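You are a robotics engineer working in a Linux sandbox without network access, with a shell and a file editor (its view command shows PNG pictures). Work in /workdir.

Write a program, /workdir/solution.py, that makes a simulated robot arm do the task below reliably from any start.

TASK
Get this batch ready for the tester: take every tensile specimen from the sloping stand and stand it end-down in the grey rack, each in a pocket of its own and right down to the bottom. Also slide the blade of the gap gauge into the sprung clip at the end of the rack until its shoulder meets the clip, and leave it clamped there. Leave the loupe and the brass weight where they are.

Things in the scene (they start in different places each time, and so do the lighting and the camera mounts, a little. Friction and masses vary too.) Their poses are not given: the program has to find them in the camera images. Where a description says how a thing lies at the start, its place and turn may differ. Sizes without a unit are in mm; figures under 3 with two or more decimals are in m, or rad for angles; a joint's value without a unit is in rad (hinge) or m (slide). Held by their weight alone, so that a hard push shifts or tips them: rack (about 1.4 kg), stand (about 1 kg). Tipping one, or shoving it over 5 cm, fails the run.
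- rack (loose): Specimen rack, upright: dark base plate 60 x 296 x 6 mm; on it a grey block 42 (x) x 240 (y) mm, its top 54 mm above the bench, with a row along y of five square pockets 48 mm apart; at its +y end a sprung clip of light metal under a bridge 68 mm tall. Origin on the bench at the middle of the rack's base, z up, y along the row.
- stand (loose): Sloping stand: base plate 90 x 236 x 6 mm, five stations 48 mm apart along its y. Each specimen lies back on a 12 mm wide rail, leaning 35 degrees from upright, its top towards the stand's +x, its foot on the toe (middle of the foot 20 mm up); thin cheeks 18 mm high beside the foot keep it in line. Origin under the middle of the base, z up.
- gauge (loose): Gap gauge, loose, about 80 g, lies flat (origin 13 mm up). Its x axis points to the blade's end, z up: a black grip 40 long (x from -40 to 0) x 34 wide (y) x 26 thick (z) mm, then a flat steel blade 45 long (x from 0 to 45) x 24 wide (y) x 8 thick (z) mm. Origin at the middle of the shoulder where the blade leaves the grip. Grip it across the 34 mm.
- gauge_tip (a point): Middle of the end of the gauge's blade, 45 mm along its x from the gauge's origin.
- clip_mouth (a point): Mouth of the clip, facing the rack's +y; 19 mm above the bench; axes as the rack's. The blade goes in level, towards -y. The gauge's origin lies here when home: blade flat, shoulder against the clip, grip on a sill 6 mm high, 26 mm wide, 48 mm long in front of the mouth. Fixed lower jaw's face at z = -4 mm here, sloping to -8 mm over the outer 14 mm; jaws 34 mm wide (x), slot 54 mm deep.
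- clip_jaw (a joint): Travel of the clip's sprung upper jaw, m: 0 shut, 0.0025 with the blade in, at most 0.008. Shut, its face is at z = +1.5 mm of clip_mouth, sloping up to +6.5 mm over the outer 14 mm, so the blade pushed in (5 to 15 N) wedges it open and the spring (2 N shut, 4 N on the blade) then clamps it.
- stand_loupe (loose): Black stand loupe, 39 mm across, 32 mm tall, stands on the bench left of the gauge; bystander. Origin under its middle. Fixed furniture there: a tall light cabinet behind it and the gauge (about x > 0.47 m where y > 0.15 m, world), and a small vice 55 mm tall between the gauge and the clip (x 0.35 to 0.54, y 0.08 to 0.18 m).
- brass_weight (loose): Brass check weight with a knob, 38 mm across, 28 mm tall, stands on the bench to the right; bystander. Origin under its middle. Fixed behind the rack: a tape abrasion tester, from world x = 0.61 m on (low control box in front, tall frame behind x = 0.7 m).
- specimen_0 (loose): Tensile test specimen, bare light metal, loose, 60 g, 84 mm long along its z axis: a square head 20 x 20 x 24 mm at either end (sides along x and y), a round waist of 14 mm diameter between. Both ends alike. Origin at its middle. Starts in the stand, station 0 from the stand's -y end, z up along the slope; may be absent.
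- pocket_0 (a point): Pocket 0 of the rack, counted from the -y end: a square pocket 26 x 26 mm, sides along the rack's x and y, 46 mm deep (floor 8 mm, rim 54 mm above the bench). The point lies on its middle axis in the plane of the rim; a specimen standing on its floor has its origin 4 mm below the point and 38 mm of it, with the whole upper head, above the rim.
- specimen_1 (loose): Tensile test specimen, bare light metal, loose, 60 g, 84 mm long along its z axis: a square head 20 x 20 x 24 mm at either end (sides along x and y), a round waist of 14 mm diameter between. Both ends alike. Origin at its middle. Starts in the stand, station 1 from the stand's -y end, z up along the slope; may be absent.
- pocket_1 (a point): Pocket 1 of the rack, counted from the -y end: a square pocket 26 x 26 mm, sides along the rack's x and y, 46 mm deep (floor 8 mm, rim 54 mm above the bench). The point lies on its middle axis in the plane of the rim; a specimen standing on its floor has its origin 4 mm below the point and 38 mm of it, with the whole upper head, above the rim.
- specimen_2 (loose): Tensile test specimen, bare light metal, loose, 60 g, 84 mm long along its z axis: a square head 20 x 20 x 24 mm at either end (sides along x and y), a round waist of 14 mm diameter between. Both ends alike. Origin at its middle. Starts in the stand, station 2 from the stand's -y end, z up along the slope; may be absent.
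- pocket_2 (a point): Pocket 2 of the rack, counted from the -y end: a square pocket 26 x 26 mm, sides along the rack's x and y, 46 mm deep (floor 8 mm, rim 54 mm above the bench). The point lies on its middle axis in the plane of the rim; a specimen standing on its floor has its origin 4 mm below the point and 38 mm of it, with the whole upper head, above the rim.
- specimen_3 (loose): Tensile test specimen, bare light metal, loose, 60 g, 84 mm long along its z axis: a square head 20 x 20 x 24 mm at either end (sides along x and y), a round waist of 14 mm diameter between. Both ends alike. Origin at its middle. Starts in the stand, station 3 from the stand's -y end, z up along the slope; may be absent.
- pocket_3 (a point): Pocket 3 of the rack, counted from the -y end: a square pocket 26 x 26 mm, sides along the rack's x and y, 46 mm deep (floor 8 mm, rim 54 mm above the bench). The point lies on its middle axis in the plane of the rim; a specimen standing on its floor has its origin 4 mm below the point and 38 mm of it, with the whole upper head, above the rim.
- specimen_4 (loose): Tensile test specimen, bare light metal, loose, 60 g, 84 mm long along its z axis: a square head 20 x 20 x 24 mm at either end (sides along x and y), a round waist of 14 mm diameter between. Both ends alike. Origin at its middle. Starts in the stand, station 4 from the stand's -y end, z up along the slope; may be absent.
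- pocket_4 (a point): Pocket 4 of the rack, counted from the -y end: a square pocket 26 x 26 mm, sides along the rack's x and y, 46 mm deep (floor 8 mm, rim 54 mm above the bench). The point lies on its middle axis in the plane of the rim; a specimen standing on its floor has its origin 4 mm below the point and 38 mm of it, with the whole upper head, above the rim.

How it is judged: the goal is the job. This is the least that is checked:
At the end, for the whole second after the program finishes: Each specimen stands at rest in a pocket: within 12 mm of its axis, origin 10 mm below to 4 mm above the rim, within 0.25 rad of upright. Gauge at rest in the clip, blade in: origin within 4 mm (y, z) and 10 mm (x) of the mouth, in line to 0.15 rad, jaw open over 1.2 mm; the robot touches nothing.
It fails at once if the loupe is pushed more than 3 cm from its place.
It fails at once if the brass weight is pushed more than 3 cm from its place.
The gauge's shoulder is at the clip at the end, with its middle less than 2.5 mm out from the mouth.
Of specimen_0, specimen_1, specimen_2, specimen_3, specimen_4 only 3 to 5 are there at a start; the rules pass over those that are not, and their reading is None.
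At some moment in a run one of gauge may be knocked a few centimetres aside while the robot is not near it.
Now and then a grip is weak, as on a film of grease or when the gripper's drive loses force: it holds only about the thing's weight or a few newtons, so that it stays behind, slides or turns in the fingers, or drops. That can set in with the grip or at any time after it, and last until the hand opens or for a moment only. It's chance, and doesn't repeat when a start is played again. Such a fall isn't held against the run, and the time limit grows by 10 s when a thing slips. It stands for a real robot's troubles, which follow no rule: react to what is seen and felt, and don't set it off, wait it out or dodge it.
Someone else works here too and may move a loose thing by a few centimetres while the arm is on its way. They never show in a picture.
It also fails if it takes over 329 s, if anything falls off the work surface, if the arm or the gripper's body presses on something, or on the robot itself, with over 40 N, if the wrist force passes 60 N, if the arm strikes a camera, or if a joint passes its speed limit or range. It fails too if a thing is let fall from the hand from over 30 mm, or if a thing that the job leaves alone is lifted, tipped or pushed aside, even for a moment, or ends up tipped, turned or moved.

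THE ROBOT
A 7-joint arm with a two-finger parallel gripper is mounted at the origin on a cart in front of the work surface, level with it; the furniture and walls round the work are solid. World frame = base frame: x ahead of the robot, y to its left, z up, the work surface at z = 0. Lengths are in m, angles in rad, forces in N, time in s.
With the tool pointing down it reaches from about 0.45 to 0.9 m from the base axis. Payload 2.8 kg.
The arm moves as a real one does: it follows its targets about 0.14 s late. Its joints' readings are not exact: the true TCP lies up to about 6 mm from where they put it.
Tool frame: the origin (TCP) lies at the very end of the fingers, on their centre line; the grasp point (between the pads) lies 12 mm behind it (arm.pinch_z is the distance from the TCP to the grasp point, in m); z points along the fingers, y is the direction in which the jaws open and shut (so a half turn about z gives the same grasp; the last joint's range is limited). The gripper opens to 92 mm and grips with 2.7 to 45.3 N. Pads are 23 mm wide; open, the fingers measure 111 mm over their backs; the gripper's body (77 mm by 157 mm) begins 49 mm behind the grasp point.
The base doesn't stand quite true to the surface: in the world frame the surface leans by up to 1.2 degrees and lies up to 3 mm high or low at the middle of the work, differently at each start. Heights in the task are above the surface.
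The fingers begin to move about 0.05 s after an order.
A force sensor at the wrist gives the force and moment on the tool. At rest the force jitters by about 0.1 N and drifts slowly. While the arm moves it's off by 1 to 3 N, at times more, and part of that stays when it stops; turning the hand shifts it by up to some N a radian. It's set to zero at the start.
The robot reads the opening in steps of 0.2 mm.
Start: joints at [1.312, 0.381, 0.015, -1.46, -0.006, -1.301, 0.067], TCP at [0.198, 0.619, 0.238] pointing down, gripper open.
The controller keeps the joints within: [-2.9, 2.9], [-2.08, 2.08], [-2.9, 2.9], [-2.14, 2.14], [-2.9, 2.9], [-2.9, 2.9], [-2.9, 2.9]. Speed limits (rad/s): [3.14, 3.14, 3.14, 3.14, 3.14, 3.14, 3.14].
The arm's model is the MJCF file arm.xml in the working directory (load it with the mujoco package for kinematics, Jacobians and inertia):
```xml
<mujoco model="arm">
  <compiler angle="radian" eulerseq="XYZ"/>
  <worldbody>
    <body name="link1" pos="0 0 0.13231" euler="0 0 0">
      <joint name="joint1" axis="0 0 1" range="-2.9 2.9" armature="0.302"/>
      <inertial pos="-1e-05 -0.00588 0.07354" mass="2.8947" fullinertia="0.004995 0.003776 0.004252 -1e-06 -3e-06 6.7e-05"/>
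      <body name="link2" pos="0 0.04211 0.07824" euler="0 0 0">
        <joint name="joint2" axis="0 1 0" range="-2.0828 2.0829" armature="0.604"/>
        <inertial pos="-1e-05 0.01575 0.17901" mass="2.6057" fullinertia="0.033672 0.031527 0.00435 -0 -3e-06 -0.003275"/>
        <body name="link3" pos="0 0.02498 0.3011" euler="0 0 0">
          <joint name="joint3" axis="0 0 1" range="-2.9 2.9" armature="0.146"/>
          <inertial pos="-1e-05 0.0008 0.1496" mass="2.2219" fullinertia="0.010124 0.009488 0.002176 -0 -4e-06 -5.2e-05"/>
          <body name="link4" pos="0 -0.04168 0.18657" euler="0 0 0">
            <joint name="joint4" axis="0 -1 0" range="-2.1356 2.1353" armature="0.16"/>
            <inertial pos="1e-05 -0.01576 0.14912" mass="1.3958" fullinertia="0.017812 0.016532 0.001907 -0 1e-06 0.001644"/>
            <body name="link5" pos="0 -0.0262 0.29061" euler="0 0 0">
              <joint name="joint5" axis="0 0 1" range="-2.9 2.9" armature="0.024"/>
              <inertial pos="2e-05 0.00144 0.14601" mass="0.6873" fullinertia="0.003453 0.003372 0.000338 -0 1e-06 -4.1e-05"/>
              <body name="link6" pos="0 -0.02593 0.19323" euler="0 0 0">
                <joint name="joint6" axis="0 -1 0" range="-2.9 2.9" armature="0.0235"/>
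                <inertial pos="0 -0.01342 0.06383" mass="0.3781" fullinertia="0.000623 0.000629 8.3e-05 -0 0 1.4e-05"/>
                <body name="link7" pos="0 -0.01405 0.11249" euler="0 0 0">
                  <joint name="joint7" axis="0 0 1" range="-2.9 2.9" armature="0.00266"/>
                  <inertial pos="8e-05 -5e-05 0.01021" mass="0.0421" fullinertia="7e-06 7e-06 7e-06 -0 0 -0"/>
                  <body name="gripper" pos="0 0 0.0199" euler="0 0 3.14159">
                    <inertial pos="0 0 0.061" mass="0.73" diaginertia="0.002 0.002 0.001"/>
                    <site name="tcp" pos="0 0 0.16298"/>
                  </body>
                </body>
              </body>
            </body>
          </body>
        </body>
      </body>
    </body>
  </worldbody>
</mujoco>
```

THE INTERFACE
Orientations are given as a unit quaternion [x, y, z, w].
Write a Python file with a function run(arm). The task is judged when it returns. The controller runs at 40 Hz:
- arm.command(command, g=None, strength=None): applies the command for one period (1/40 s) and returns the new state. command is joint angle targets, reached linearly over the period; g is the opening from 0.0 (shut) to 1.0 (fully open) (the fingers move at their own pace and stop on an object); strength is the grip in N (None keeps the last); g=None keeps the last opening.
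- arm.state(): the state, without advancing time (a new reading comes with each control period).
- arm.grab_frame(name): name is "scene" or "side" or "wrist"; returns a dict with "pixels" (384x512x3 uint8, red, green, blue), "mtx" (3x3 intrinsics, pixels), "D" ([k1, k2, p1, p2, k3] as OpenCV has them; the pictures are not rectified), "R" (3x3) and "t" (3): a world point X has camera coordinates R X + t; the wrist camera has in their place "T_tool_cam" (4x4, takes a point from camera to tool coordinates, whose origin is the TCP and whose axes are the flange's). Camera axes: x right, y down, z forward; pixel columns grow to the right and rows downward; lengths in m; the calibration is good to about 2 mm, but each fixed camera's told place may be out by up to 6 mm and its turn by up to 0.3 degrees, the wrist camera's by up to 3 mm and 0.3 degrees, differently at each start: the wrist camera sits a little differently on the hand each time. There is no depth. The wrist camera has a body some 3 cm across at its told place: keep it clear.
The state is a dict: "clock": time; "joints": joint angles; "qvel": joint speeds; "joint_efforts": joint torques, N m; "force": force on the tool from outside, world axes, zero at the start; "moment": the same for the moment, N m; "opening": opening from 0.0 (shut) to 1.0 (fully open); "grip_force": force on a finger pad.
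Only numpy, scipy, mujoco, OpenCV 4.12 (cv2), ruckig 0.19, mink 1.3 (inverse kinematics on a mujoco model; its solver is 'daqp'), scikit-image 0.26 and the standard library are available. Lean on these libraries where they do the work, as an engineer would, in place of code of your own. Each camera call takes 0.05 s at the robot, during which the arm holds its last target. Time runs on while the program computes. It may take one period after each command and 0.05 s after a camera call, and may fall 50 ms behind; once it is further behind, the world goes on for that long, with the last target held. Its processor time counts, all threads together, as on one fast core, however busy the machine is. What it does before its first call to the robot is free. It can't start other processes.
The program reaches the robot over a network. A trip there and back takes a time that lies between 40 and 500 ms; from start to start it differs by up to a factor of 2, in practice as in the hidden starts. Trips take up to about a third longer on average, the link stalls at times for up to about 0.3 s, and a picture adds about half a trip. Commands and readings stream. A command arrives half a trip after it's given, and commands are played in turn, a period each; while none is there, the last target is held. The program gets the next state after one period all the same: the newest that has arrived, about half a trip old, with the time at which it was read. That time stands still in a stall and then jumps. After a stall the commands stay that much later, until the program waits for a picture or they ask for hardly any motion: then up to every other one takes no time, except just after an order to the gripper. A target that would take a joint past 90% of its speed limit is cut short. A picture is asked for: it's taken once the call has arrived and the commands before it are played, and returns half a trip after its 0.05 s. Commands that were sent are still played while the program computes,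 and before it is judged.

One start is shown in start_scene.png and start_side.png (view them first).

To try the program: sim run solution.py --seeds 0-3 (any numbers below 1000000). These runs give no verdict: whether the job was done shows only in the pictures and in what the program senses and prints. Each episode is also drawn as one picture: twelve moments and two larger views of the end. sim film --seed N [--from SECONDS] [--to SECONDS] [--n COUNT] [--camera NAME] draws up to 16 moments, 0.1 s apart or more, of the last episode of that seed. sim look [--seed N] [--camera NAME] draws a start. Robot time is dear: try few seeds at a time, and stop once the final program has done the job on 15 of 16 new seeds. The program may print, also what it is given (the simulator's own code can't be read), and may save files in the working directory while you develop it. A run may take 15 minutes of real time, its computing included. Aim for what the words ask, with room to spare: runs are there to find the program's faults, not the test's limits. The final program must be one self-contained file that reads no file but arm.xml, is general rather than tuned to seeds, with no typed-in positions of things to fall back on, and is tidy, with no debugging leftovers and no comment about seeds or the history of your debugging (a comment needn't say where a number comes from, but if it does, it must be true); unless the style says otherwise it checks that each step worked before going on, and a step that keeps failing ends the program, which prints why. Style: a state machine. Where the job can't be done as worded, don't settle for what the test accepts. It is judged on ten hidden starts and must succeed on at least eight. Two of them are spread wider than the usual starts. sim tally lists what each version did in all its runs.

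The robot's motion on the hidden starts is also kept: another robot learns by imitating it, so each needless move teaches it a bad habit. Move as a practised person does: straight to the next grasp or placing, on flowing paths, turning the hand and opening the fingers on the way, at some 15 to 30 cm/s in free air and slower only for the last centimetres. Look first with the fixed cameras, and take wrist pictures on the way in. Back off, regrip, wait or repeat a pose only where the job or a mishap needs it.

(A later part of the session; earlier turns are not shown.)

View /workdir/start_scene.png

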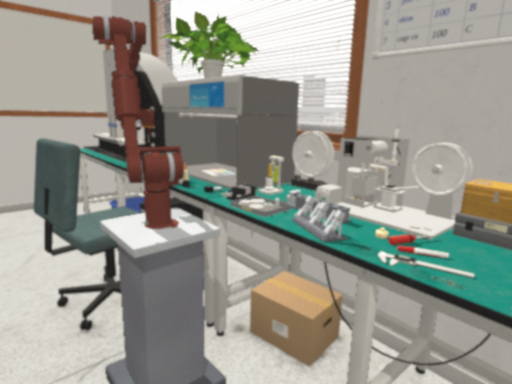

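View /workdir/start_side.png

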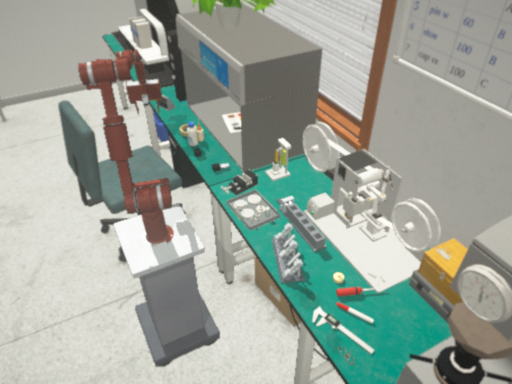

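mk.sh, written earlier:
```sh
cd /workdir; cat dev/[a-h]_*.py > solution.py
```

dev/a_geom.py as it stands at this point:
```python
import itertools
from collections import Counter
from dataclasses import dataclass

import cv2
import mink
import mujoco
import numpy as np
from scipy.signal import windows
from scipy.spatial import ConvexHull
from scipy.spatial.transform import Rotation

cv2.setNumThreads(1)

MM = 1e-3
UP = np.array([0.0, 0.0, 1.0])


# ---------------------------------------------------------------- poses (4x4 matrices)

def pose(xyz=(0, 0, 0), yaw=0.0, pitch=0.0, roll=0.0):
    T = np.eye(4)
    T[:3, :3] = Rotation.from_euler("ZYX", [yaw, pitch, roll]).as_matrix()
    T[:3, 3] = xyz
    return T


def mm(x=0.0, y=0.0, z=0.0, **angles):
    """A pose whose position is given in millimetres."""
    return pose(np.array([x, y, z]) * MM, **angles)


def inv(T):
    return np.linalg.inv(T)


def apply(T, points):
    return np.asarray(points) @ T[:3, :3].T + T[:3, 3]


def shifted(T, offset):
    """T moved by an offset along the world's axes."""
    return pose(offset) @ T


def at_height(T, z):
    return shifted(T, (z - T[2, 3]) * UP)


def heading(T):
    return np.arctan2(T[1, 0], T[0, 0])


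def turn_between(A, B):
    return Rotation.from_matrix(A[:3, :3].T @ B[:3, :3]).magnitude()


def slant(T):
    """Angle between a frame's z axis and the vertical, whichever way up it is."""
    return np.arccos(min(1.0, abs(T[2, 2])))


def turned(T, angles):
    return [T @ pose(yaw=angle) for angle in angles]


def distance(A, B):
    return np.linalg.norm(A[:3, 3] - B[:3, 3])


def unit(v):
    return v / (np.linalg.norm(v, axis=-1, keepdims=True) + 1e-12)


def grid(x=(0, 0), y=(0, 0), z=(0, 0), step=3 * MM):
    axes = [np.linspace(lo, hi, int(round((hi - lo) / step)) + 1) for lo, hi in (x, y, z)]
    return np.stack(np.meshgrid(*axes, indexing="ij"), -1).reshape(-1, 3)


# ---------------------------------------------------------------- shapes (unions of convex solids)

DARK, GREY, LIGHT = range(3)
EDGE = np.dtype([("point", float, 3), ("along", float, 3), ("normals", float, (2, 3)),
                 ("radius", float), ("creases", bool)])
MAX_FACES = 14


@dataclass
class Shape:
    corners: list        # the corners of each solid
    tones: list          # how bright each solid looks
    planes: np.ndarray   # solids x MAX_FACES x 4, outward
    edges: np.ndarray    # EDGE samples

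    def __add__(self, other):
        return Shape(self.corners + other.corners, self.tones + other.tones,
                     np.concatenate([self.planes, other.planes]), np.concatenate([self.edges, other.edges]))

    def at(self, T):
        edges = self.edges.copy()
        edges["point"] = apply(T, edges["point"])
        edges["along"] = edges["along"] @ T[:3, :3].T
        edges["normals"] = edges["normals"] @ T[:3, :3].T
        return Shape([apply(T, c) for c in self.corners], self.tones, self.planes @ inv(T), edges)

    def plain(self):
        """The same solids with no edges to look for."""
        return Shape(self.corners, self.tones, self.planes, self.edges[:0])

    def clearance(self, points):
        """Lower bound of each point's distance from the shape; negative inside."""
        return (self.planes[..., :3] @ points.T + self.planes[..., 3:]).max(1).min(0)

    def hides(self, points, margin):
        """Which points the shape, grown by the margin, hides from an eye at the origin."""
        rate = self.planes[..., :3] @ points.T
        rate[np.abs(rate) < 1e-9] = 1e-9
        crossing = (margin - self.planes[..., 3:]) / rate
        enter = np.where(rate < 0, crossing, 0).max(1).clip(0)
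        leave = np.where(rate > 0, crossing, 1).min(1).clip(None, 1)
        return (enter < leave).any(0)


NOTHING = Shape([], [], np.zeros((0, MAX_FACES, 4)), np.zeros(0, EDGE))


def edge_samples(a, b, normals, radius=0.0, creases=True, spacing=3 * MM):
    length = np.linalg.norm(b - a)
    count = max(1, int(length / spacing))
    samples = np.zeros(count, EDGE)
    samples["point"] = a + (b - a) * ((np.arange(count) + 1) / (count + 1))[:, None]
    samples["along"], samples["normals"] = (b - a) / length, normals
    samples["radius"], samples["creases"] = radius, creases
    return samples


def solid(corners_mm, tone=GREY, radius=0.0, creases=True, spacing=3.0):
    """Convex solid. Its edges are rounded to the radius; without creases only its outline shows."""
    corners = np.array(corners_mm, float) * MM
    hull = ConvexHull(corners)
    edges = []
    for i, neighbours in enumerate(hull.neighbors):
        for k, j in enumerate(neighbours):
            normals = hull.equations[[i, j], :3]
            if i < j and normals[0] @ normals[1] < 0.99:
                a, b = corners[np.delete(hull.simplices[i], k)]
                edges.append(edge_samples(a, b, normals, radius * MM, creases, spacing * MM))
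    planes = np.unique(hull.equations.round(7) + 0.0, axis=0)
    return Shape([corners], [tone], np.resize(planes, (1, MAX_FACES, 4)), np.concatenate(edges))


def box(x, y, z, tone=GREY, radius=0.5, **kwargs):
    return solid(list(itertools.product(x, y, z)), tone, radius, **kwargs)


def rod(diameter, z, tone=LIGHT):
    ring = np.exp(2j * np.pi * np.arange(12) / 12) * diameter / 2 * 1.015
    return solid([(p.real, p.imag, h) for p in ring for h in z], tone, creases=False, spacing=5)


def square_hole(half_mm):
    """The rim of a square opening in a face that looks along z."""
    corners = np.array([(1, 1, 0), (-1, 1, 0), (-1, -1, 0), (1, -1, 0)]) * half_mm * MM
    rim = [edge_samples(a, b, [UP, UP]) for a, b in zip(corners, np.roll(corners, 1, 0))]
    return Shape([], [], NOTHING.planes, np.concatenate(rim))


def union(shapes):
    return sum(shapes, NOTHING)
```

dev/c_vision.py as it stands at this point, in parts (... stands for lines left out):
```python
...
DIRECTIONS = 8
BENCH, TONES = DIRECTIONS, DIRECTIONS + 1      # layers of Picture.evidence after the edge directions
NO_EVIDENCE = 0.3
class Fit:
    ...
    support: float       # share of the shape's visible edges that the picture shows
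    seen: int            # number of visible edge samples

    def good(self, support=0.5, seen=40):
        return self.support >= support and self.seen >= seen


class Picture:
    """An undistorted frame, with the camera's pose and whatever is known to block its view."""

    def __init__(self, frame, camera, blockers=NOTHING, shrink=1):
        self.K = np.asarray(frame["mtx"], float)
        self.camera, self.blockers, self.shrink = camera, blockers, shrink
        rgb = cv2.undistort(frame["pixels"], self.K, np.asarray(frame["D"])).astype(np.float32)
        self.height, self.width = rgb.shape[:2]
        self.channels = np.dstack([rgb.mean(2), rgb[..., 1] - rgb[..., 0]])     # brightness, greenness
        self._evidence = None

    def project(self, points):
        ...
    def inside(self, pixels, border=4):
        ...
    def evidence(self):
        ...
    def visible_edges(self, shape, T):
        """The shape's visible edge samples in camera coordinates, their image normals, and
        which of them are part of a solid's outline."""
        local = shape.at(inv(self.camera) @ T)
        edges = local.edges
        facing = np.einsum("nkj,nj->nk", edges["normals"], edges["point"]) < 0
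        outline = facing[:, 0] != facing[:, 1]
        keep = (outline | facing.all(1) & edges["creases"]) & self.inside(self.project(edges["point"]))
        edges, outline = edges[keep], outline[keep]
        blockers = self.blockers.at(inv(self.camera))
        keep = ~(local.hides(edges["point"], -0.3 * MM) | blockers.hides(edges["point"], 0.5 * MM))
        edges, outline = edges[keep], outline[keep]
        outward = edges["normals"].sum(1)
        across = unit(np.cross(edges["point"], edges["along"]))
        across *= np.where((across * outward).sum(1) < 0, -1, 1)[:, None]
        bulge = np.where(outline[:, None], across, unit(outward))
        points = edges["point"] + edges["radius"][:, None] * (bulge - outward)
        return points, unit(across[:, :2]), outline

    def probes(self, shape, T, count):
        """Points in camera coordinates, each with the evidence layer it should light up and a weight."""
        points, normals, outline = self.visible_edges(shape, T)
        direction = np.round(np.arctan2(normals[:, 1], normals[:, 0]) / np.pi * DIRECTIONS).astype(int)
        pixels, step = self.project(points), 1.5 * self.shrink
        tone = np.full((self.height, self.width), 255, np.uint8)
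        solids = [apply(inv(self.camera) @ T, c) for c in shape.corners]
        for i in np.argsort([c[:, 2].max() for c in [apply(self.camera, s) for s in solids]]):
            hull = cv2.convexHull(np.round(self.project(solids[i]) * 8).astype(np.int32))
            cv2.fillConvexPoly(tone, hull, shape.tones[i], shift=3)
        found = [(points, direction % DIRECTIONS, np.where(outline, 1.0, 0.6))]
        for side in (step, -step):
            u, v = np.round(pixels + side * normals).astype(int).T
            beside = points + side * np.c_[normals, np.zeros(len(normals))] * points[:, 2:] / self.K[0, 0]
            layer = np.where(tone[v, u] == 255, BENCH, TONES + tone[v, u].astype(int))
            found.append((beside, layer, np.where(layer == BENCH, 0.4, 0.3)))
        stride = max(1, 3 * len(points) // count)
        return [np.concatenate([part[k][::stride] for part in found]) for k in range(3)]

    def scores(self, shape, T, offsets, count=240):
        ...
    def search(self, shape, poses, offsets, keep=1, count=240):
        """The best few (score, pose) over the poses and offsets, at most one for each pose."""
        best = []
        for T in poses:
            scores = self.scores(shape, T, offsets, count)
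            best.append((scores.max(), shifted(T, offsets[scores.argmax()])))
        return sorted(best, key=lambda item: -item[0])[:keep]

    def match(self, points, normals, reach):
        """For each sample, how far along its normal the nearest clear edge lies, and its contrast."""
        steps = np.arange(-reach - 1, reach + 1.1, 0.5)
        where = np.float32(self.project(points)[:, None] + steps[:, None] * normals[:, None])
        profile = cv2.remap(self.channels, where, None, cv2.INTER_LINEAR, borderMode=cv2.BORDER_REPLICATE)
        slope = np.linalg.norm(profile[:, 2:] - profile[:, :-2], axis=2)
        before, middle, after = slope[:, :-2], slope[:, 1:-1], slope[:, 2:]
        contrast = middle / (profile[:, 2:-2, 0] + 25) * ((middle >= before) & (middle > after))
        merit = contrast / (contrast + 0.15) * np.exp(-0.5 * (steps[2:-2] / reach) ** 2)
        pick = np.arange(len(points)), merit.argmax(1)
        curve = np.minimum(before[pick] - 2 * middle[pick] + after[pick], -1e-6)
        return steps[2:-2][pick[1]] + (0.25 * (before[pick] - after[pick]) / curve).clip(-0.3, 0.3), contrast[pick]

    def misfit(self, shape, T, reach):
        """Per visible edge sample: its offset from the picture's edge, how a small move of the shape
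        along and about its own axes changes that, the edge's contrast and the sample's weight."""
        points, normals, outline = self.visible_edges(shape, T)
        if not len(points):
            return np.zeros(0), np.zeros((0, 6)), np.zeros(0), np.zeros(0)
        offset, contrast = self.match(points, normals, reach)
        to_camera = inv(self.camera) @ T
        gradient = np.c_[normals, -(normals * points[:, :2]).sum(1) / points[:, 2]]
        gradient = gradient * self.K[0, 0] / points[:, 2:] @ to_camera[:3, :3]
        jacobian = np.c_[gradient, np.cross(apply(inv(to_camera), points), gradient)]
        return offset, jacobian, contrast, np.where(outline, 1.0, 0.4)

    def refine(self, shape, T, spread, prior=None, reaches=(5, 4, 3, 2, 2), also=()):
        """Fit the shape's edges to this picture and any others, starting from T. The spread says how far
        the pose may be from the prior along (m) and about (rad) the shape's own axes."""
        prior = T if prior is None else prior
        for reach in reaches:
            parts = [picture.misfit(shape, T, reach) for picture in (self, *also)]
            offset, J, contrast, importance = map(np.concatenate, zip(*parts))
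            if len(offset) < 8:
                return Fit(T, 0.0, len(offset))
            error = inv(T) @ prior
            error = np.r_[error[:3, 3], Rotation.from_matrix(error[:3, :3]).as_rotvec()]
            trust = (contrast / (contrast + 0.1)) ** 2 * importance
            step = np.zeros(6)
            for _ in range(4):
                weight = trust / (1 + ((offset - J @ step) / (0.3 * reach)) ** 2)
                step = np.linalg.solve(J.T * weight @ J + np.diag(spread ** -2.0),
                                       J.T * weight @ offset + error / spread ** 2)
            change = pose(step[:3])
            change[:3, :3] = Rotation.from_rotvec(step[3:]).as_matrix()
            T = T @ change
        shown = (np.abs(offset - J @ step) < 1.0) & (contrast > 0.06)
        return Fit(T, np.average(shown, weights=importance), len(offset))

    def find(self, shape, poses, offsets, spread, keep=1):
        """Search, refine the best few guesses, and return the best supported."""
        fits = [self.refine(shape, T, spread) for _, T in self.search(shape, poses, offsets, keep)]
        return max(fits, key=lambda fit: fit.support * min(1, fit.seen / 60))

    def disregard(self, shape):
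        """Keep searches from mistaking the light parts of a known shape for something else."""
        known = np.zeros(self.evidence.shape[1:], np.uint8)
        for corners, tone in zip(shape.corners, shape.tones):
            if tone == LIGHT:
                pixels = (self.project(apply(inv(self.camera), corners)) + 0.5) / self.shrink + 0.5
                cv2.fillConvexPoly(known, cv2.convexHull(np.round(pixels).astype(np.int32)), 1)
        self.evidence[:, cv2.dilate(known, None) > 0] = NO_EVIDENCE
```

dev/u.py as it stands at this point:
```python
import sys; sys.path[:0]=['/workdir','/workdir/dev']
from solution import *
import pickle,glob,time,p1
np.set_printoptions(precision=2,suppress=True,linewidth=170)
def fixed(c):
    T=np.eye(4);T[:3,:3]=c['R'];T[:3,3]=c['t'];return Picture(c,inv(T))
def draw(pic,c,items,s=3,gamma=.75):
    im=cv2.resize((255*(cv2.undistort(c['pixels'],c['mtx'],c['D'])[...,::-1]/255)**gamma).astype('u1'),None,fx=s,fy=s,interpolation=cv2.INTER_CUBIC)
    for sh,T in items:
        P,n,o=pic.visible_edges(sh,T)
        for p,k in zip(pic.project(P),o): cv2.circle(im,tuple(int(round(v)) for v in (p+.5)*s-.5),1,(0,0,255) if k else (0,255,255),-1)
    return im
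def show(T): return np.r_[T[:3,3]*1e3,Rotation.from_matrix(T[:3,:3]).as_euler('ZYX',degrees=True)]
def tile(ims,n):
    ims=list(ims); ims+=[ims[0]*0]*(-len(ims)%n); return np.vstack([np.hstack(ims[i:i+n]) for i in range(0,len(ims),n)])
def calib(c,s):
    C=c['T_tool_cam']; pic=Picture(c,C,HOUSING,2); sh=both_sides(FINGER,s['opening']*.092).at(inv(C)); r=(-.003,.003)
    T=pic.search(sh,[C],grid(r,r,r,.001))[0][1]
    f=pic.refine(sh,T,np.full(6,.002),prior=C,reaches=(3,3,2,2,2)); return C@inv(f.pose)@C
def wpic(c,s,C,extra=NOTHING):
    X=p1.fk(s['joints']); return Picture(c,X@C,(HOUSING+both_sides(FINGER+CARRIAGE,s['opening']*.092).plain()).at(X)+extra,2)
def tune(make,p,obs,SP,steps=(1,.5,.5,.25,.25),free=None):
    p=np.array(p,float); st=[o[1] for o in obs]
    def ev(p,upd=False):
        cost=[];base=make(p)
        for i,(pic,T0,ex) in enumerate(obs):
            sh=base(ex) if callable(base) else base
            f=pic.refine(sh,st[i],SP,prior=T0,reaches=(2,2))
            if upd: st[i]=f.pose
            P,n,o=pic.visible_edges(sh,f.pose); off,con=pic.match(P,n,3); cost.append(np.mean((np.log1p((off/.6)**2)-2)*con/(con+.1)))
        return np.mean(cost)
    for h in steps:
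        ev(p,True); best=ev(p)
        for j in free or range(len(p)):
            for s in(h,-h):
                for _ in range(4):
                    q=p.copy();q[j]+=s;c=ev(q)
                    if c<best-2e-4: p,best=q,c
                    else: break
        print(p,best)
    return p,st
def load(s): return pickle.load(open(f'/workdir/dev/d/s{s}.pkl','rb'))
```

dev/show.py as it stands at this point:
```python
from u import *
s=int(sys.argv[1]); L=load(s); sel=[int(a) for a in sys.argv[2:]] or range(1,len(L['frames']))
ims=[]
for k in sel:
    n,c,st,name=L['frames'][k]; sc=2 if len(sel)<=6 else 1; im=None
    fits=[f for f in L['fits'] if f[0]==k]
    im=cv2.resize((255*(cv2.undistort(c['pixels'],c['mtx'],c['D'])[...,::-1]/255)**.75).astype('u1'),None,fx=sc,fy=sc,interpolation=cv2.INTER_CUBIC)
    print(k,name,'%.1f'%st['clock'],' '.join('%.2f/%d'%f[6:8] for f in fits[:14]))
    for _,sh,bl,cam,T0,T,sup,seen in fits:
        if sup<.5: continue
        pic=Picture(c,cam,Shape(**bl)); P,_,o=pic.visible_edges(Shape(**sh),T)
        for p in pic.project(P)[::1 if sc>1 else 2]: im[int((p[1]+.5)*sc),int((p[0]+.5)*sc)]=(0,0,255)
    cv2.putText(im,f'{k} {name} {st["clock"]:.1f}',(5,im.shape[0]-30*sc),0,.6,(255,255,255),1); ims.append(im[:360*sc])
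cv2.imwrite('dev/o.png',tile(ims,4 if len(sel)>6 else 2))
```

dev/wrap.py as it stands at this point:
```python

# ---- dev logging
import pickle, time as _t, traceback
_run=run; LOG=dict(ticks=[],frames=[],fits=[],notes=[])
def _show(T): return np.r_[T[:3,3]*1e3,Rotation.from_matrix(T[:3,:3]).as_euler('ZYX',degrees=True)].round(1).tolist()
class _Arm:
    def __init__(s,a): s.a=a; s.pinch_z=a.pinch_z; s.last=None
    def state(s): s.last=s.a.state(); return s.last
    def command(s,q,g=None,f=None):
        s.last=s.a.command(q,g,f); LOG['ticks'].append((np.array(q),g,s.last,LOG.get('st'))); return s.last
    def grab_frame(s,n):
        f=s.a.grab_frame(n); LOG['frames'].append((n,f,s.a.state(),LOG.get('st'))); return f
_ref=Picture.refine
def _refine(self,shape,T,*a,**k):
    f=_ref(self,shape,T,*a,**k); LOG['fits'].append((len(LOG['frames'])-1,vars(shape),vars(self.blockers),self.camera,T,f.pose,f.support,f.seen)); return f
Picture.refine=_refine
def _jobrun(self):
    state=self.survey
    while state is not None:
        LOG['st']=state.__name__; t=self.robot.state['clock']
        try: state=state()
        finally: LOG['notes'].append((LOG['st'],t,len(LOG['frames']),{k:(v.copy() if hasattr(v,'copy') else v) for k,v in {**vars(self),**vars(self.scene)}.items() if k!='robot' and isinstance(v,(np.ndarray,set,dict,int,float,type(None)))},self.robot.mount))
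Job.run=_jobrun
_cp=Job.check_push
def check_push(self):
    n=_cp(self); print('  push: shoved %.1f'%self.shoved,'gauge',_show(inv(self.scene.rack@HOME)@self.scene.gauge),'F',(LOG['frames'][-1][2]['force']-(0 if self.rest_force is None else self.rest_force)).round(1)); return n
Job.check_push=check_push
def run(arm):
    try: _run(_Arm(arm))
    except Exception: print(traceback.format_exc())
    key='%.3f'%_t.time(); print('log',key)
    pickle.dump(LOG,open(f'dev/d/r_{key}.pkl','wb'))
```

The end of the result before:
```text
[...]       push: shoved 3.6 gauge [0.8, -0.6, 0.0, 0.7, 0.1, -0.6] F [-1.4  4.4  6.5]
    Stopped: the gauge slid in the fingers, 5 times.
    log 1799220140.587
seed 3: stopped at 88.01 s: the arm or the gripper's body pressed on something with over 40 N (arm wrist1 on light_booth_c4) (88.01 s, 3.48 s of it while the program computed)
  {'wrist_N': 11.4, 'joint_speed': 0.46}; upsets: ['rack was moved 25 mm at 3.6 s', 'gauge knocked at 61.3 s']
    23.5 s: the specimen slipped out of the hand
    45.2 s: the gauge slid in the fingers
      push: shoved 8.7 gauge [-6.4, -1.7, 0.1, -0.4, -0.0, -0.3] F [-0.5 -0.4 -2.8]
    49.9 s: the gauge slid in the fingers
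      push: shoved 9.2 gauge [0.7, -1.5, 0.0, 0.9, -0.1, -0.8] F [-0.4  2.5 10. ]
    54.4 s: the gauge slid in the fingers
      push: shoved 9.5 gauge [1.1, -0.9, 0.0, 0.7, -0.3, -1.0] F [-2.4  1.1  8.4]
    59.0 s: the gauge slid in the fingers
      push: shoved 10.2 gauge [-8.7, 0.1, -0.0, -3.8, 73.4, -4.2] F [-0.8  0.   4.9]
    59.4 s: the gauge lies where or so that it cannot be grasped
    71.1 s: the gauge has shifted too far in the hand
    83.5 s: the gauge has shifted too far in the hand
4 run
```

```bash
cd /workdir; python dev/show.py 1 2 3 4 5 6 7 8 9 10 11 12 13 14 15 16 17 18 19 20 21; python - <<'E'
import sys; sys.path.insert(0,'/workdir/dev')
from u import *
for n,t,k,v,m in load(1)['notes'][:45]: print(n,'%.1f'%t,k,v['waiting'],v['filled'],v['strays'],v['pocket'],show(v['held']) if v['held'] is not None else '')
E
```

View /workdir/dev/o.png

```text
2 aim_specimen 9.1 0.81/103 0.95/64 0.55/103 0.82/115 0.92/661 0.40/661
3 aim_specimen 10.5 0.94/64 0.00/0 0.00/0 0.00/0 0.93/264 0.93/264
4 approach_stand 14.7 0.73/957 0.73/957 0.71/101 0.80/129 0.88/136
5 aim_specimen 18.2 0.77/114 0.83/63 0.73/114 0.59/100 0.87/604 0.43/606 0.47/96
6 approach_stand 21.9 0.74/835 0.74/835 0.78/132 0.86/136
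7 aim_specimen 25.5 0.71/103 0.74/112 1.00/10 1.00/10 0.90/540 0.39/540 0.72/96 0.31/96
8 seek_specimen 29.4 0.78/452 0.78/452 0.29/96 0.53/96 0.55/96 0.29/97 0.56/53 0.75/739 0.74/739 0.69/173 0.27/174 0.21/169 0.28/171 0.33/173
9 approach_stray 34.2 0.78/143
10 seek_specimen 40.2 0.79/459 0.44/527 0.48/96 0.58/96 0.54/96 0.28/96 0.30/35 0.78/741 0.78/741 0.69/173 0.25/175 0.31/171 0.25/171 0.33/174
11 approach_stray 43.8 0.55/182
12 seek_specimen 47.6 0.79/455 0.46/454 0.45/96 0.59/96 0.58/96 0.33/97 0.43/56 0.76/740 0.76/740 0.68/173 0.22/175 0.21/169 0.29/171 0.32/174
13 approach_stray 50.9 0.37/110
14 seek_specimen 53.3 0.95/299 0.95/299 0.33/96 0.99/74 0.75/45 0.00/0 0.00/0 0.85/724 0.85/724 0.78/160 0.39/164 0.68/72 0.24/171 0.38/178
15 approach_stand 54.9 0.65/835 0.65/835 0.79/132 0.17/136
16 aim_specimen 59.5 0.77/103 0.69/13 0.44/103 0.76/103 0.88/626 0.47/626 0.16/96 0.85/96 0.83/96 0.44/47 0.33/96
17 seek_specimen 64.0 0.93/298 0.94/298 0.35/96 0.93/74 0.74/47 0.00/0 0.00/0 0.88/592 0.88/592 0.35/161 0.28/162 0.61/74 0.19/172 0.36/178
18 approach_stand 65.5 0.66/689 0.66/689 0.21/126
19 seek_specimen 67.2 0.93/299 0.94/299 0.44/74 0.96/74 0.76/50 0.00/0 0.00/0 0.88/590 0.88/590 0.48/161 0.41/164 0.52/70 0.22/172 0.39/178
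20 approach_stray 69.8 0.67/63
21 seek_specimen 73.1 0.93/299 0.93/299 0.36/96 0.96/74 0.79/45 0.00/0 0.00/0 0.90/588 0.90/588 0.40/122 0.31/163 0.53/83 0.26/172 0.36/178
survey 0.0 1 {0, 1, 2, 3, 4} set() 0 None 
choose_work 0.0 1 {0, 1, 2, 3, 4} set() 0 None 
approach_stand 0.0 2 {0, 2, 3, 4} set() 0 None 
grasp_specimen 5.1 2 {0, 2, 3} set() 0 3 [   0.    0.   18.    0.    0. -180.]
lift_specimen 7.2 2 {0, 2, 3} set() 0 3 [   0.    0.   18.    0.    0. -180.]
aim_specimen 8.7 3 {0, 2, 3} set() 0 3 [ -33.     -0.     30.37   -0.02  -33.08 -179.99]
carry_specimen 9.1 3 {0, 2, 3} set() 0 3 [ -33.     -0.     30.37   -0.02  -33.08 -179.99]
aim_specimen 10.1 4 {0, 2, 3} set() 0 3 [ -33.01   -0.02   30.64   -0.04  -32.87 -179.99]
insert_specimen 10.5 4 {0, 2, 3} {3} 0 3 [ -33.01   -0.02   30.64   -0.04  -32.87 -179.99]
choose_work 12.4 4 {0, 2, 3} {3} 0 3 [ -33.01   -0.02   30.64   -0.04  -32.87 -179.99]
approach_stand 12.4 5 {0, 2, 3} {3} 0 3 [ -33.01   -0.02   30.64   -0.04  -32.87 -179.99]
grasp_specimen 14.7 5 {0, 2} {3} 0 2 [   0.    0.   18.    0.    0. -180.]
lift_specimen 16.3 5 {0, 2} {3} 0 2 [   0.    0.   18.    0.    0. -180.]
aim_specimen 17.8 6 {0, 2} {3} 0 2 [   0.13   -0.38   18.74   -0.02    0.02 -179.89]
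insert_specimen 18.2 6 {0, 2} {2, 3} 0 2 [   0.13   -0.38   18.74   -0.02    0.02 -179.89]
choose_work 20.1 6 {0, 2} {2, 3} 0 2 [   0.13   -0.38   18.74   -0.02    0.02 -179.89]
approach_stand 20.1 7 {0, 2} {2, 3} 0 2 [   0.13   -0.38   18.74   -0.02    0.02 -179.89]
grasp_specimen 21.9 7 {0} {2, 3} 0 1 [   0.    0.   18.    0.    0. -180.]
lift_specimen 23.6 7 {0} {2, 3} 0 1 [   0.    0.   18.    0.    0. -180.]
aim_specimen 25.1 8 {0} {2} 1 1 [  -0.64   -0.37   18.79   -0.      0.11 -179.89]
insert_specimen 25.5 8 {0} {1, 2} 1 1 [  -0.64   -0.37   18.79   -0.      0.11 -179.89]
choose_work 27.5 8 {0} {1, 2} 1 1 [  -0.64   -0.37   18.79   -0.      0.11 -179.89]
seek_specimen 27.5 9 {0} {1, 2} 1 1 [  -0.64   -0.37   18.79   -0.      0.11 -179.89]
approach_stray 29.4 10 {0} {1, 2} 1 1 [  -0.64   -0.37   18.79   -0.      0.11 -179.89]
grasp_specimen 34.2 10 {0} {1, 2} 1 1 [  -0.64   -0.37   18.79   -0.      0.11 -179.89]
choose_work 36.3 10 {0} {1, 2} 1 1 [  -0.64   -0.37   18.79   -0.      0.11 -179.89]
seek_specimen 36.3 11 {0} {1, 2} 1 1 [  -0.64   -0.37   18.79   -0.      0.11 -179.89]
approach_stray 40.2 12 {0} {1, 2} 1 1 [  -0.64   -0.37   18.79   -0.      0.11 -179.89]
grasp_specimen 43.8 12 {0} {1, 2} 1 1 [  -0.64   -0.37   18.79   -0.      0.11 -179.89]
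choose_work 45.0 12 {0} {1, 2} 1 1 [  -0.64   -0.37   18.79   -0.      0.11 -179.89]
seek_specimen 45.0 13 {0} {1, 2} 1 1 [  -0.64   -0.37   18.79   -0.      0.11 -179.89]
approach_stray 47.6 14 {0} {1, 2} 1 1 [  -0.64   -0.37   18.79   -0.      0.11 -179.89]
choose_work 50.9 14 {0} {1, 2} 1 1 [  -0.64   -0.37   18.79   -0.      0.11 -179.89]
seek_specimen 50.9 15 {0, 2} {1, 2} 0 1 [  -0.64   -0.37   18.79   -0.      0.11 -179.89]
choose_work 53.3 15 {0, 2} {1, 2} 0 1 [  -0.64   -0.37   18.79   -0.      0.11 -179.89]
approach_stand 53.3 16 {0} {1, 2} 1 1 [  -0.64   -0.37   18.79   -0.      0.11 -179.89]
grasp_specimen 54.9 16 set() {1, 2} 1 3 [   0.   -0.   18.    0.    0. -180.]
lift_specimen 57.0 16 set() {1, 2} 1 3 [   0.   -0.   18.    0.    0. -180.]
aim_specimen 59.1 17 set() {1, 2} 1 3 [  -0.44   -0.22   18.15    0.01    0.05 -179.91]
insert_specimen 59.5 17 set() {1, 2, 3} 1 3 [  -0.44   -0.22   18.15    0.01    0.05 -179.91]
choose_work 61.5 17 set() {1, 2, 3} 1 3 [  -0.44   -0.22   18.15    0.01    0.05 -179.91]
seek_specimen 61.5 18 {2} {1, 2, 3} 0 3 [  -0.44   -0.22   18.15    0.01    0.05 -179.91]
choose_work 64.0 18 {2} {1, 2, 3} 0 3 [  -0.44   -0.22   18.15    0.01    0.05 -179.91]
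approach_stand 64.0 19 set() {1, 2, 3} 1 3 [  -0.44   -0.22   18.15    0.01    0.05 -179.91]
choose_work 65.5 19 set() {1, 2, 3} 1 3 [  -0.44   -0.22   18.15    0.01    0.05 -179.91]
```

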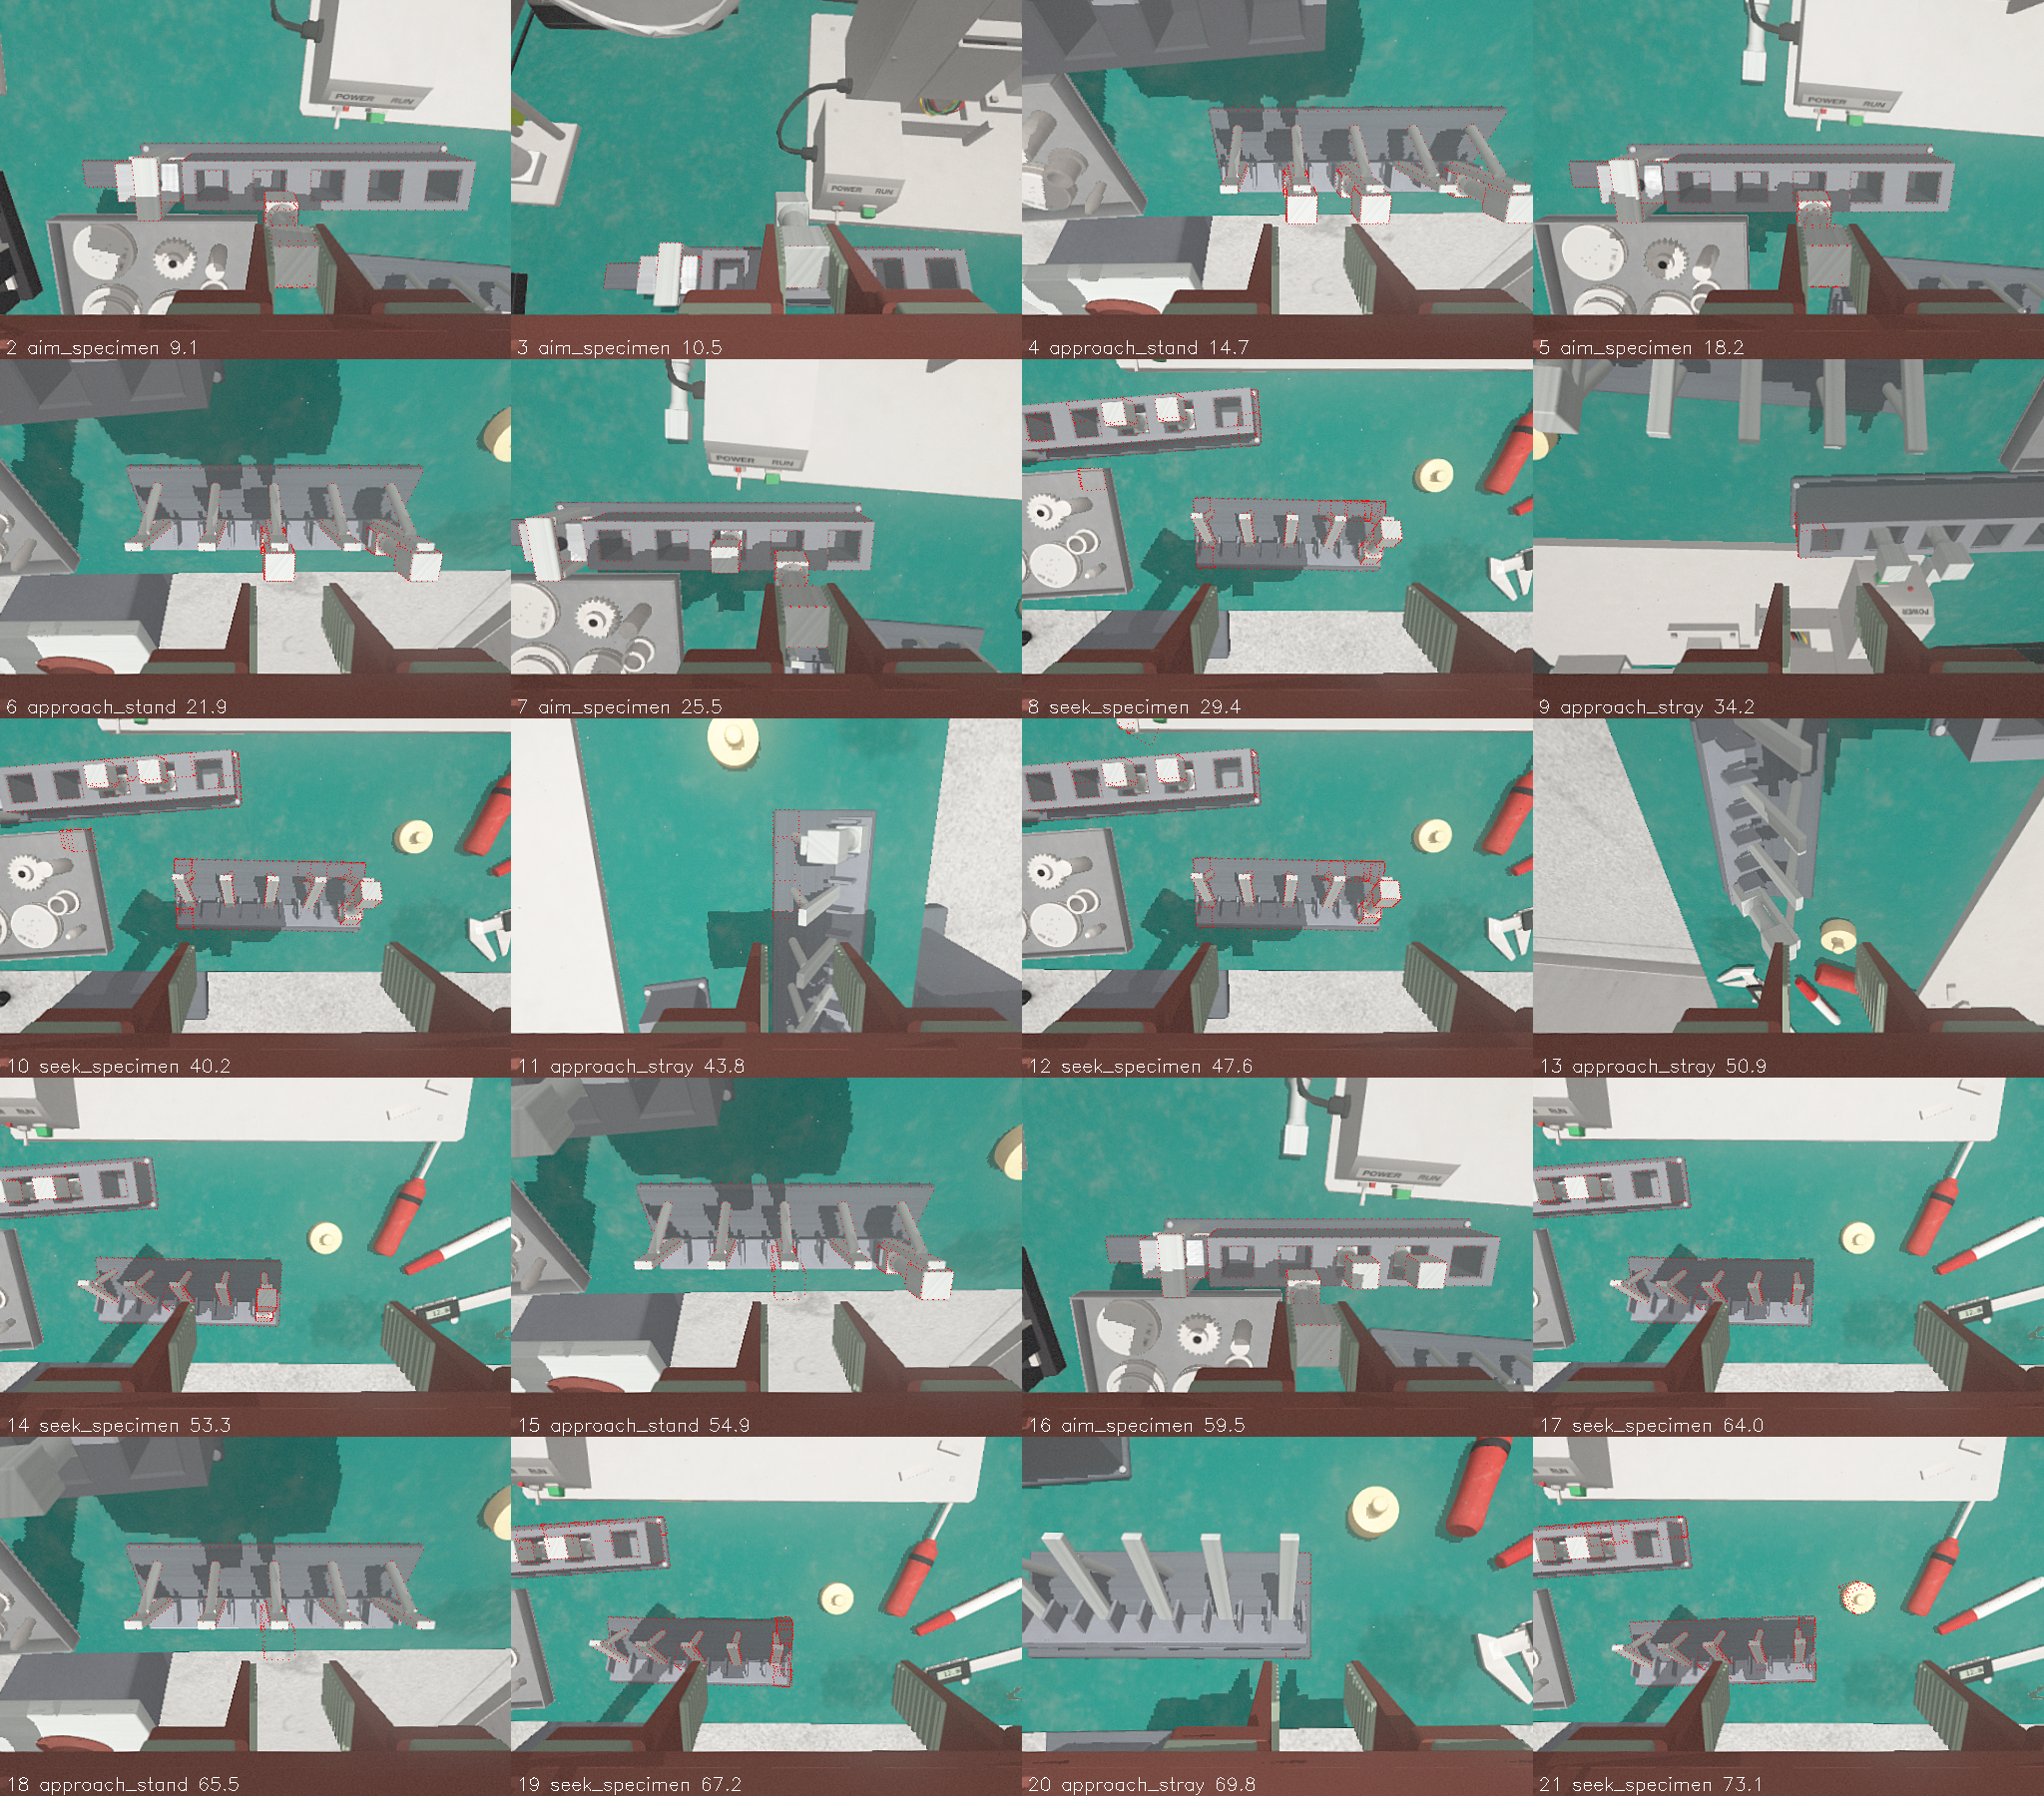

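```bash
cd /workdir; mkdir -p dev/keep; for s in 0 1 2 3; do cp dev/d/s$s.pkl dev/d/s90$s.pkl; done; python - <<'E'
s=open('dev/a_geom.py').read()
s=s.replace('''("along", float, 3), ("normals"''','''("span", float, 3), ("normals"''')
s=s.replace('edges["along"] = edges["along"]','edges["span"] = edges["span"]')
s=s.replace('samples["along"], samples["normals"] = (b - a) / length, normals','samples["span"], samples["normals"] = (b - a) / count, normals')
s=s.replace('''    length = np.linalg.norm(b - a)
    count = max(1, int(length / spacing))''','''    count = max(1, int(np.linalg.norm(b - a) / spacing))''')
open('dev/a_geom.py','w').write(s)
s=open('dev/c_vision.py').read()
i=s.index('@dataclass');j=s.index('class Picture')
s=s[:i]+'''@dataclass
class Fit:
    pose: np.ndarray
    support: float = 0.0     # share of the shape's visible edges that the picture shows
    length: float = 0.0      # of the visible edges, in pixels
    lighter: float = 0.0     # share of the outline along which the shape is lighter than what is behind it

    def good(self, support=0.5, length=80):
        return self.support >= support and self.length >= length

    @property
    def merit(self):
        """Edge length explained, less what clutter would match by chance."""
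        return (self.support - 0.3) * self.length


'''+s[j:]
s=s.replace('''        self._evidence = None

''','''        self.gradients = np.dstack([cv2.Scharr(self.channels, cv2.CV_32F, *order, scale=1 / 32)
                                    for order in ((1, 0), (0, 1))])
        self._evidence = None

''',1)
s=s.replace('''their image normals, and
        which of them are part of a solid's outline."""''','''their image normals,
        which of them are part of a solid's outline, and their lengths in pixels."""''')
s=s.replace('edges["along"]','edges["span"]')
s=s.replace("        return points, unit(across[:, :2]), outline\n","        lengths = np.linalg.norm(self.project(points + edges[\"span\"]) - self.project(points), axis=1)\n        return points, unit(across[:, :2]), outline, lengths\n")
s=s.replace("points, normals, outline = self.visible_edges(shape, T)\n        direction","points, normals, outline, lengths = self.visible_edges(shape, T)\n        direction")
s=s.replace("np.where(outline, 1.0, 0.6))]","lengths * np.where(outline, 1.0, 0.6))]").replace("np.where(layer == BENCH, 0.4, 0.3)))","lengths * np.where(layer == BENCH, 0.4, 0.3)))")
i=s.index('    def match(');j=s.index('    def disregard')
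s=s[:i]+'''    def match(self, points, normals, reach):
        """For each sample: how far along its normal the nearest clear edge of its direction lies, that edge's
        contrast, and whether the picture gets darker across it."""
        steps = np.arange(-reach - 0.5, reach + 0.6, 0.5)
        where = np.float32(self.project(points)[:, None] + steps[:, None] * normals[:, None])
        light, gradients = (cv2.remap(image, where, None, cv2.INTER_LINEAR, borderMode=cv2.BORDER_REPLICATE)
                            for image in (self.channels, self.gradients))
        nx, ny = normals[:, 0, None, None], normals[:, 1, None, None]
        across = gradients[..., :2] * nx + gradients[..., 2:] * ny
        slope = np.linalg.norm(across, axis=2)
        straight = np.linalg.norm(gradients[..., 2:] * nx - gradients[..., :2] * ny, axis=2) < 0.6 * slope
        before, middle, after = slope[:, :-2], slope[:, 1:-1], slope[:, 2:]
        contrast = (slope * straight / (light[..., 0] + 25))[:, 1:-1] * ((middle >= before) & (middle > after))
        merit = contrast / (contrast + 0.1) * np.exp(-0.5 * (steps[1:-1] / reach) ** 2)
        pick = np.arange(len(points)), merit.argmax(1)
        curve = np.minimum(before[pick] - 2 * middle[pick] + after[pick], -1e-6)
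        offset = steps[1:-1][pick[1]] + (0.25 * (before[pick] - after[pick]) / curve).clip(-0.3, 0.3)
        return offset, contrast[pick], across[:, 1:-1, 0][pick] < 0

    def refine(self, shape, T, spread, prior=None, reaches=(5, 4, 3, 2, 2)):
        """Fit the shape's edges to the picture, starting from T. The spread says how far the pose may be
        from the prior along (m) and about (rad) the shape's own axes."""
        prior = T if prior is None else prior
        for reach in reaches:
            points, normals, outline, lengths = self.visible_edges(shape, T)
            if outline.sum() < 8:
                return Fit(T)
            offset, contrast, darker = self.match(points, normals, reach)
            to_camera = inv(self.camera) @ T
            gradient = np.c_[normals, -(normals * points[:, :2]).sum(1) / points[:, 2]]
            gradient = gradient * self.K[0, 0] / points[:, 2:] @ to_camera[:3, :3]
            J = np.c_[gradient, np.cross(apply(inv(to_camera), points), gradient)]
            error = inv(T) @ prior
            error = np.r_[error[:3, 3], Rotation.from_matrix(error[:3, :3]).as_rotvec()]
            lengths = lengths * np.where(outline, 1.0, 0.4)
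            trust = (contrast / (contrast + 0.07)) ** 2 * lengths / 3
            step = np.zeros(6)
            for _ in range(4):
                weight = trust / (1 + ((offset - J @ step) / (0.3 * reach)) ** 2)
                step = np.linalg.solve(J.T * weight @ J + np.diag(spread ** -2.0),
                                       J.T * weight @ offset + error / spread ** 2)
            change = pose(step[:3])
            change[:3, :3] = Rotation.from_rotvec(step[3:]).as_matrix()
            T = T @ change
        shown = (np.abs(offset - J @ step) < 1.0) & (contrast > 0.03)
        return Fit(T, np.average(shown, weights=lengths), lengths.sum(),
                   np.average(shown & darker, weights=lengths * outline))

    def find(self, shape, poses, offsets, spread, keep=1):
        """Search, refine the best few guesses, and return the one that explains most."""
        fits = [self.refine(shape, T, spread) for _, T in self.search(shape, poses, offsets, keep)]
        return max(fits, key=lambda fit: fit.merit)

'''+s[j:]
open('dev/c_vision.py','w').write(s)
E
sed -i 's/P,n,o=pic.visible/P,n,o,ln=pic.visible/g; s/off,con=pic.match/off,con,_=pic.match/' dev/u.py; sed -i 's/P,_,o=pic.visible/P,_,o,_=pic.visible/' dev/show.py; sed -i 's/f.support,f.seen/f.support,f.length/' dev/wrap.py; sh dev/mk.sh
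cat >> dev/u.py <<'E'
def views(s,*names):
    """(k, frame, state, note before, note after, mount)"""
    L=load(s); N=L['notes']
    for k,(n,c,st,name) in enumerate(L['frames']):
        if name in names and n=='wrist':
            i=[j for j,x in enumerate(N) if x[2]>k][0]; yield k,c,st,N[i-1][3],N[i][3],N[i][4]
E
cat > dev/t11.py <<'E'
from u import *
F=lambda f:'%.2f/%.2f/%d'%(f.support,f.lighter,f.length)
for s in (900,901,902,903):
    for k,c,st,a,b,m in views(s,'approach_stand','seek_specimen'):
        if s==901 and k>17: continue
        pic=wpic(c,st,m,STAND.at(b['stand'])); print(s,k,'stations',a['waiting'],*[F(pic.refine(SPECIMEN,b['stand']@T,IN_STATION,reaches=(3,2,2))) for T in STATIONS])
for s in (900,901,902,903):
    for k,c,st,a,b,m in views(s,'aim_specimen','seek_specimen'):
        if s==901 and k>17: continue
        X=p1.fk(st['joints']); pic=wpic(c,st,m,RACK.at(b['rack'])+(SPECIMEN.at(X@inv(head_grasp())) if st['opening']<.3 else NOTHING))
        print(s,k,'pockets',a['filled'],*[F(pic.find(SPECIMEN,turned(b['rack']@T,(-.15,0,.15)),square(.004,.001),IN_POCKET)) for T in POCKETS])
E
OMP_NUM_THREADS=1 python dev/t11.py
```

```text
900 1 stations {0, 1, 2, 3, 4} 0.78/0.68/235 0.78/0.68/199 0.83/0.70/173 0.86/0.68/145 0.84/0.82/141
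900 3 stations {0, 1, 2, 3} 0.71/0.55/186 0.80/0.66/233 0.84/0.69/197 0.87/0.73/170 0.20/0.04/166
900 5 stations {0, 1, 2} 0.83/0.72/231 0.84/0.71/194 0.87/0.70/169 0.11/0.04/174 0.08/0.03/202
900 7 stations {0, 1} 0.84/0.73/194 0.87/0.71/169 0.08/0.02/167 0.11/0.07/203 0.14/0.05/232
900 9 stations {0} 0.87/0.76/170 0.07/0.02/173 0.08/0.02/203 0.20/0.10/232 0.20/0.18/151
901 1 stations {0, 1, 2, 3, 4} 0.73/0.61/210 0.23/0.00/187 0.79/0.58/164 0.87/0.73/142 0.87/0.69/147
901 4 stations {0, 2, 3} 0.71/0.47/197 0.03/0.02/231 0.75/0.59/199 0.84/0.60/169 0.05/0.05/174
901 6 stations {0, 2} 0.75/0.57/231 0.07/0.04/201 0.81/0.61/168 0.06/0.03/177 0.09/0.07/202
901 8 stations {0} 0.64/0.37/203 0.17/0.08/192 0.14/0.15/180 0.19/0.14/182 0.20/0.10/195
901 10 stations {0} 0.67/0.37/202 0.15/0.03/191 0.20/0.11/181 0.19/0.15/181 0.14/0.02/194
901 12 stations {0} 0.64/0.37/201 0.18/0.07/190 0.09/0.10/178 0.21/0.16/181 0.13/0.06/193
901 14 stations {0} 0.73/0.48/145 0.25/0.09/149 0.41/0.18/82 0.17/0.04/185 0.30/0.22/201
901 15 stations {0, 2} 0.74/0.55/232 0.04/0.04/202 0.06/0.03/171 0.09/0.11/180 0.07/0.05/203
901 17 stations set() 0.22/0.12/146 0.16/0.12/149 0.28/0.16/83 0.08/0.01/187 0.30/0.24/202
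902 1 stations {0, 1, 2, 3, 4} 0.69/0.35/215 0.19/0.19/197 0.79/0.56/172 0.11/0.04/150 0.91/0.81/130
902 3 stations {0, 2} 0.80/0.13/232 0.10/0.05/199 0.90/0.70/169 0.05/0.02/173 0.19/0.17/202
902 5 stations {0} 0.85/0.60/171 0.09/0.02/172 0.05/0.03/201 0.17/0.13/229 0.03/0.02/164
900 2 pockets set() 0.00/0.00/0 0.24/0.26/184 0.23/0.15/172 0.11/0.00/157 0.20/0.09/67
900 4 pockets {4} 0.13/0.10/181 0.19/0.20/170 0.19/0.09/155 0.45/0.00/34 0.76/0.69/149
900 6 pockets {3, 4} 0.35/0.26/165 0.18/0.17/155 0.57/0.00/34 0.70/0.63/148 0.78/0.62/158
900 8 pockets {2, 3, 4} 0.27/0.19/158 0.27/0.02/41 0.71/0.63/148 0.80/0.63/157 0.77/0.59/169
900 10 pockets {1, 2, 3, 4} 0.14/0.00/36 0.73/0.65/148 0.76/0.59/157 0.80/0.61/172 0.76/0.56/167
901 2 pockets set() 0.16/0.11/180 0.28/0.34/168 0.38/0.13/152 0.21/0.00/39 0.39/0.22/148
901 3 pockets set() 0.15/0.15/132 0.33/0.21/83 0.00/0.00/0 0.00/0.00/0 0.50/0.00/71
901 5 pockets {3} 0.28/0.33/166 0.35/0.22/154 0.35/0.14/81 0.42/0.29/148 0.28/0.21/158
901 7 pockets {2, 3} 0.35/0.42/155 0.44/0.20/63 0.77/0.72/148 0.32/0.23/155 0.31/0.18/179
901 8 pockets {1, 2} 0.38/0.22/125 0.66/0.72/132 0.64/0.69/140 0.31/0.32/152 0.46/0.19/78
901 10 pockets {1, 2} 0.36/0.22/123 0.64/0.69/130 0.62/0.66/138 0.32/0.34/150 0.16/0.11/66
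901 12 pockets {1, 2} 0.35/0.22/124 0.68/0.72/131 0.63/0.69/139 0.32/0.33/150 0.50/0.21/79
901 14 pockets {1, 2} 0.34/0.17/130 0.93/0.92/124 0.42/0.16/72 0.00/0.00/0 0.00/0.00/0
901 16 pockets {1, 2} 0.13/0.11/179 0.85/0.62/167 0.84/0.68/155 0.33/0.07/51 0.35/0.13/148
901 17 pockets {1, 2, 3} 0.40/0.24/131 0.89/0.87/139 0.67/0.58/71 0.00/0.00/0 0.00/0.00/0
902 2 pockets set() 0.20/0.00/178 0.23/0.08/161 0.36/0.03/128 0.40/0.27/131 0.36/0.43/151
902 4 pockets {2} 0.35/0.25/155 0.69/0.04/111 0.78/0.55/147 0.24/0.27/158 0.24/0.06/171
902 6 pockets {1, 2} 0.43/0.11/104 0.80/0.57/147 0.82/0.60/156 0.23/0.27/169 0.19/0.08/183
902 7 pockets {1, 2} 0.00/0.00/0 0.74/0.82/63 0.75/0.73/67 0.32/0.31/98 0.17/0.08/100
```

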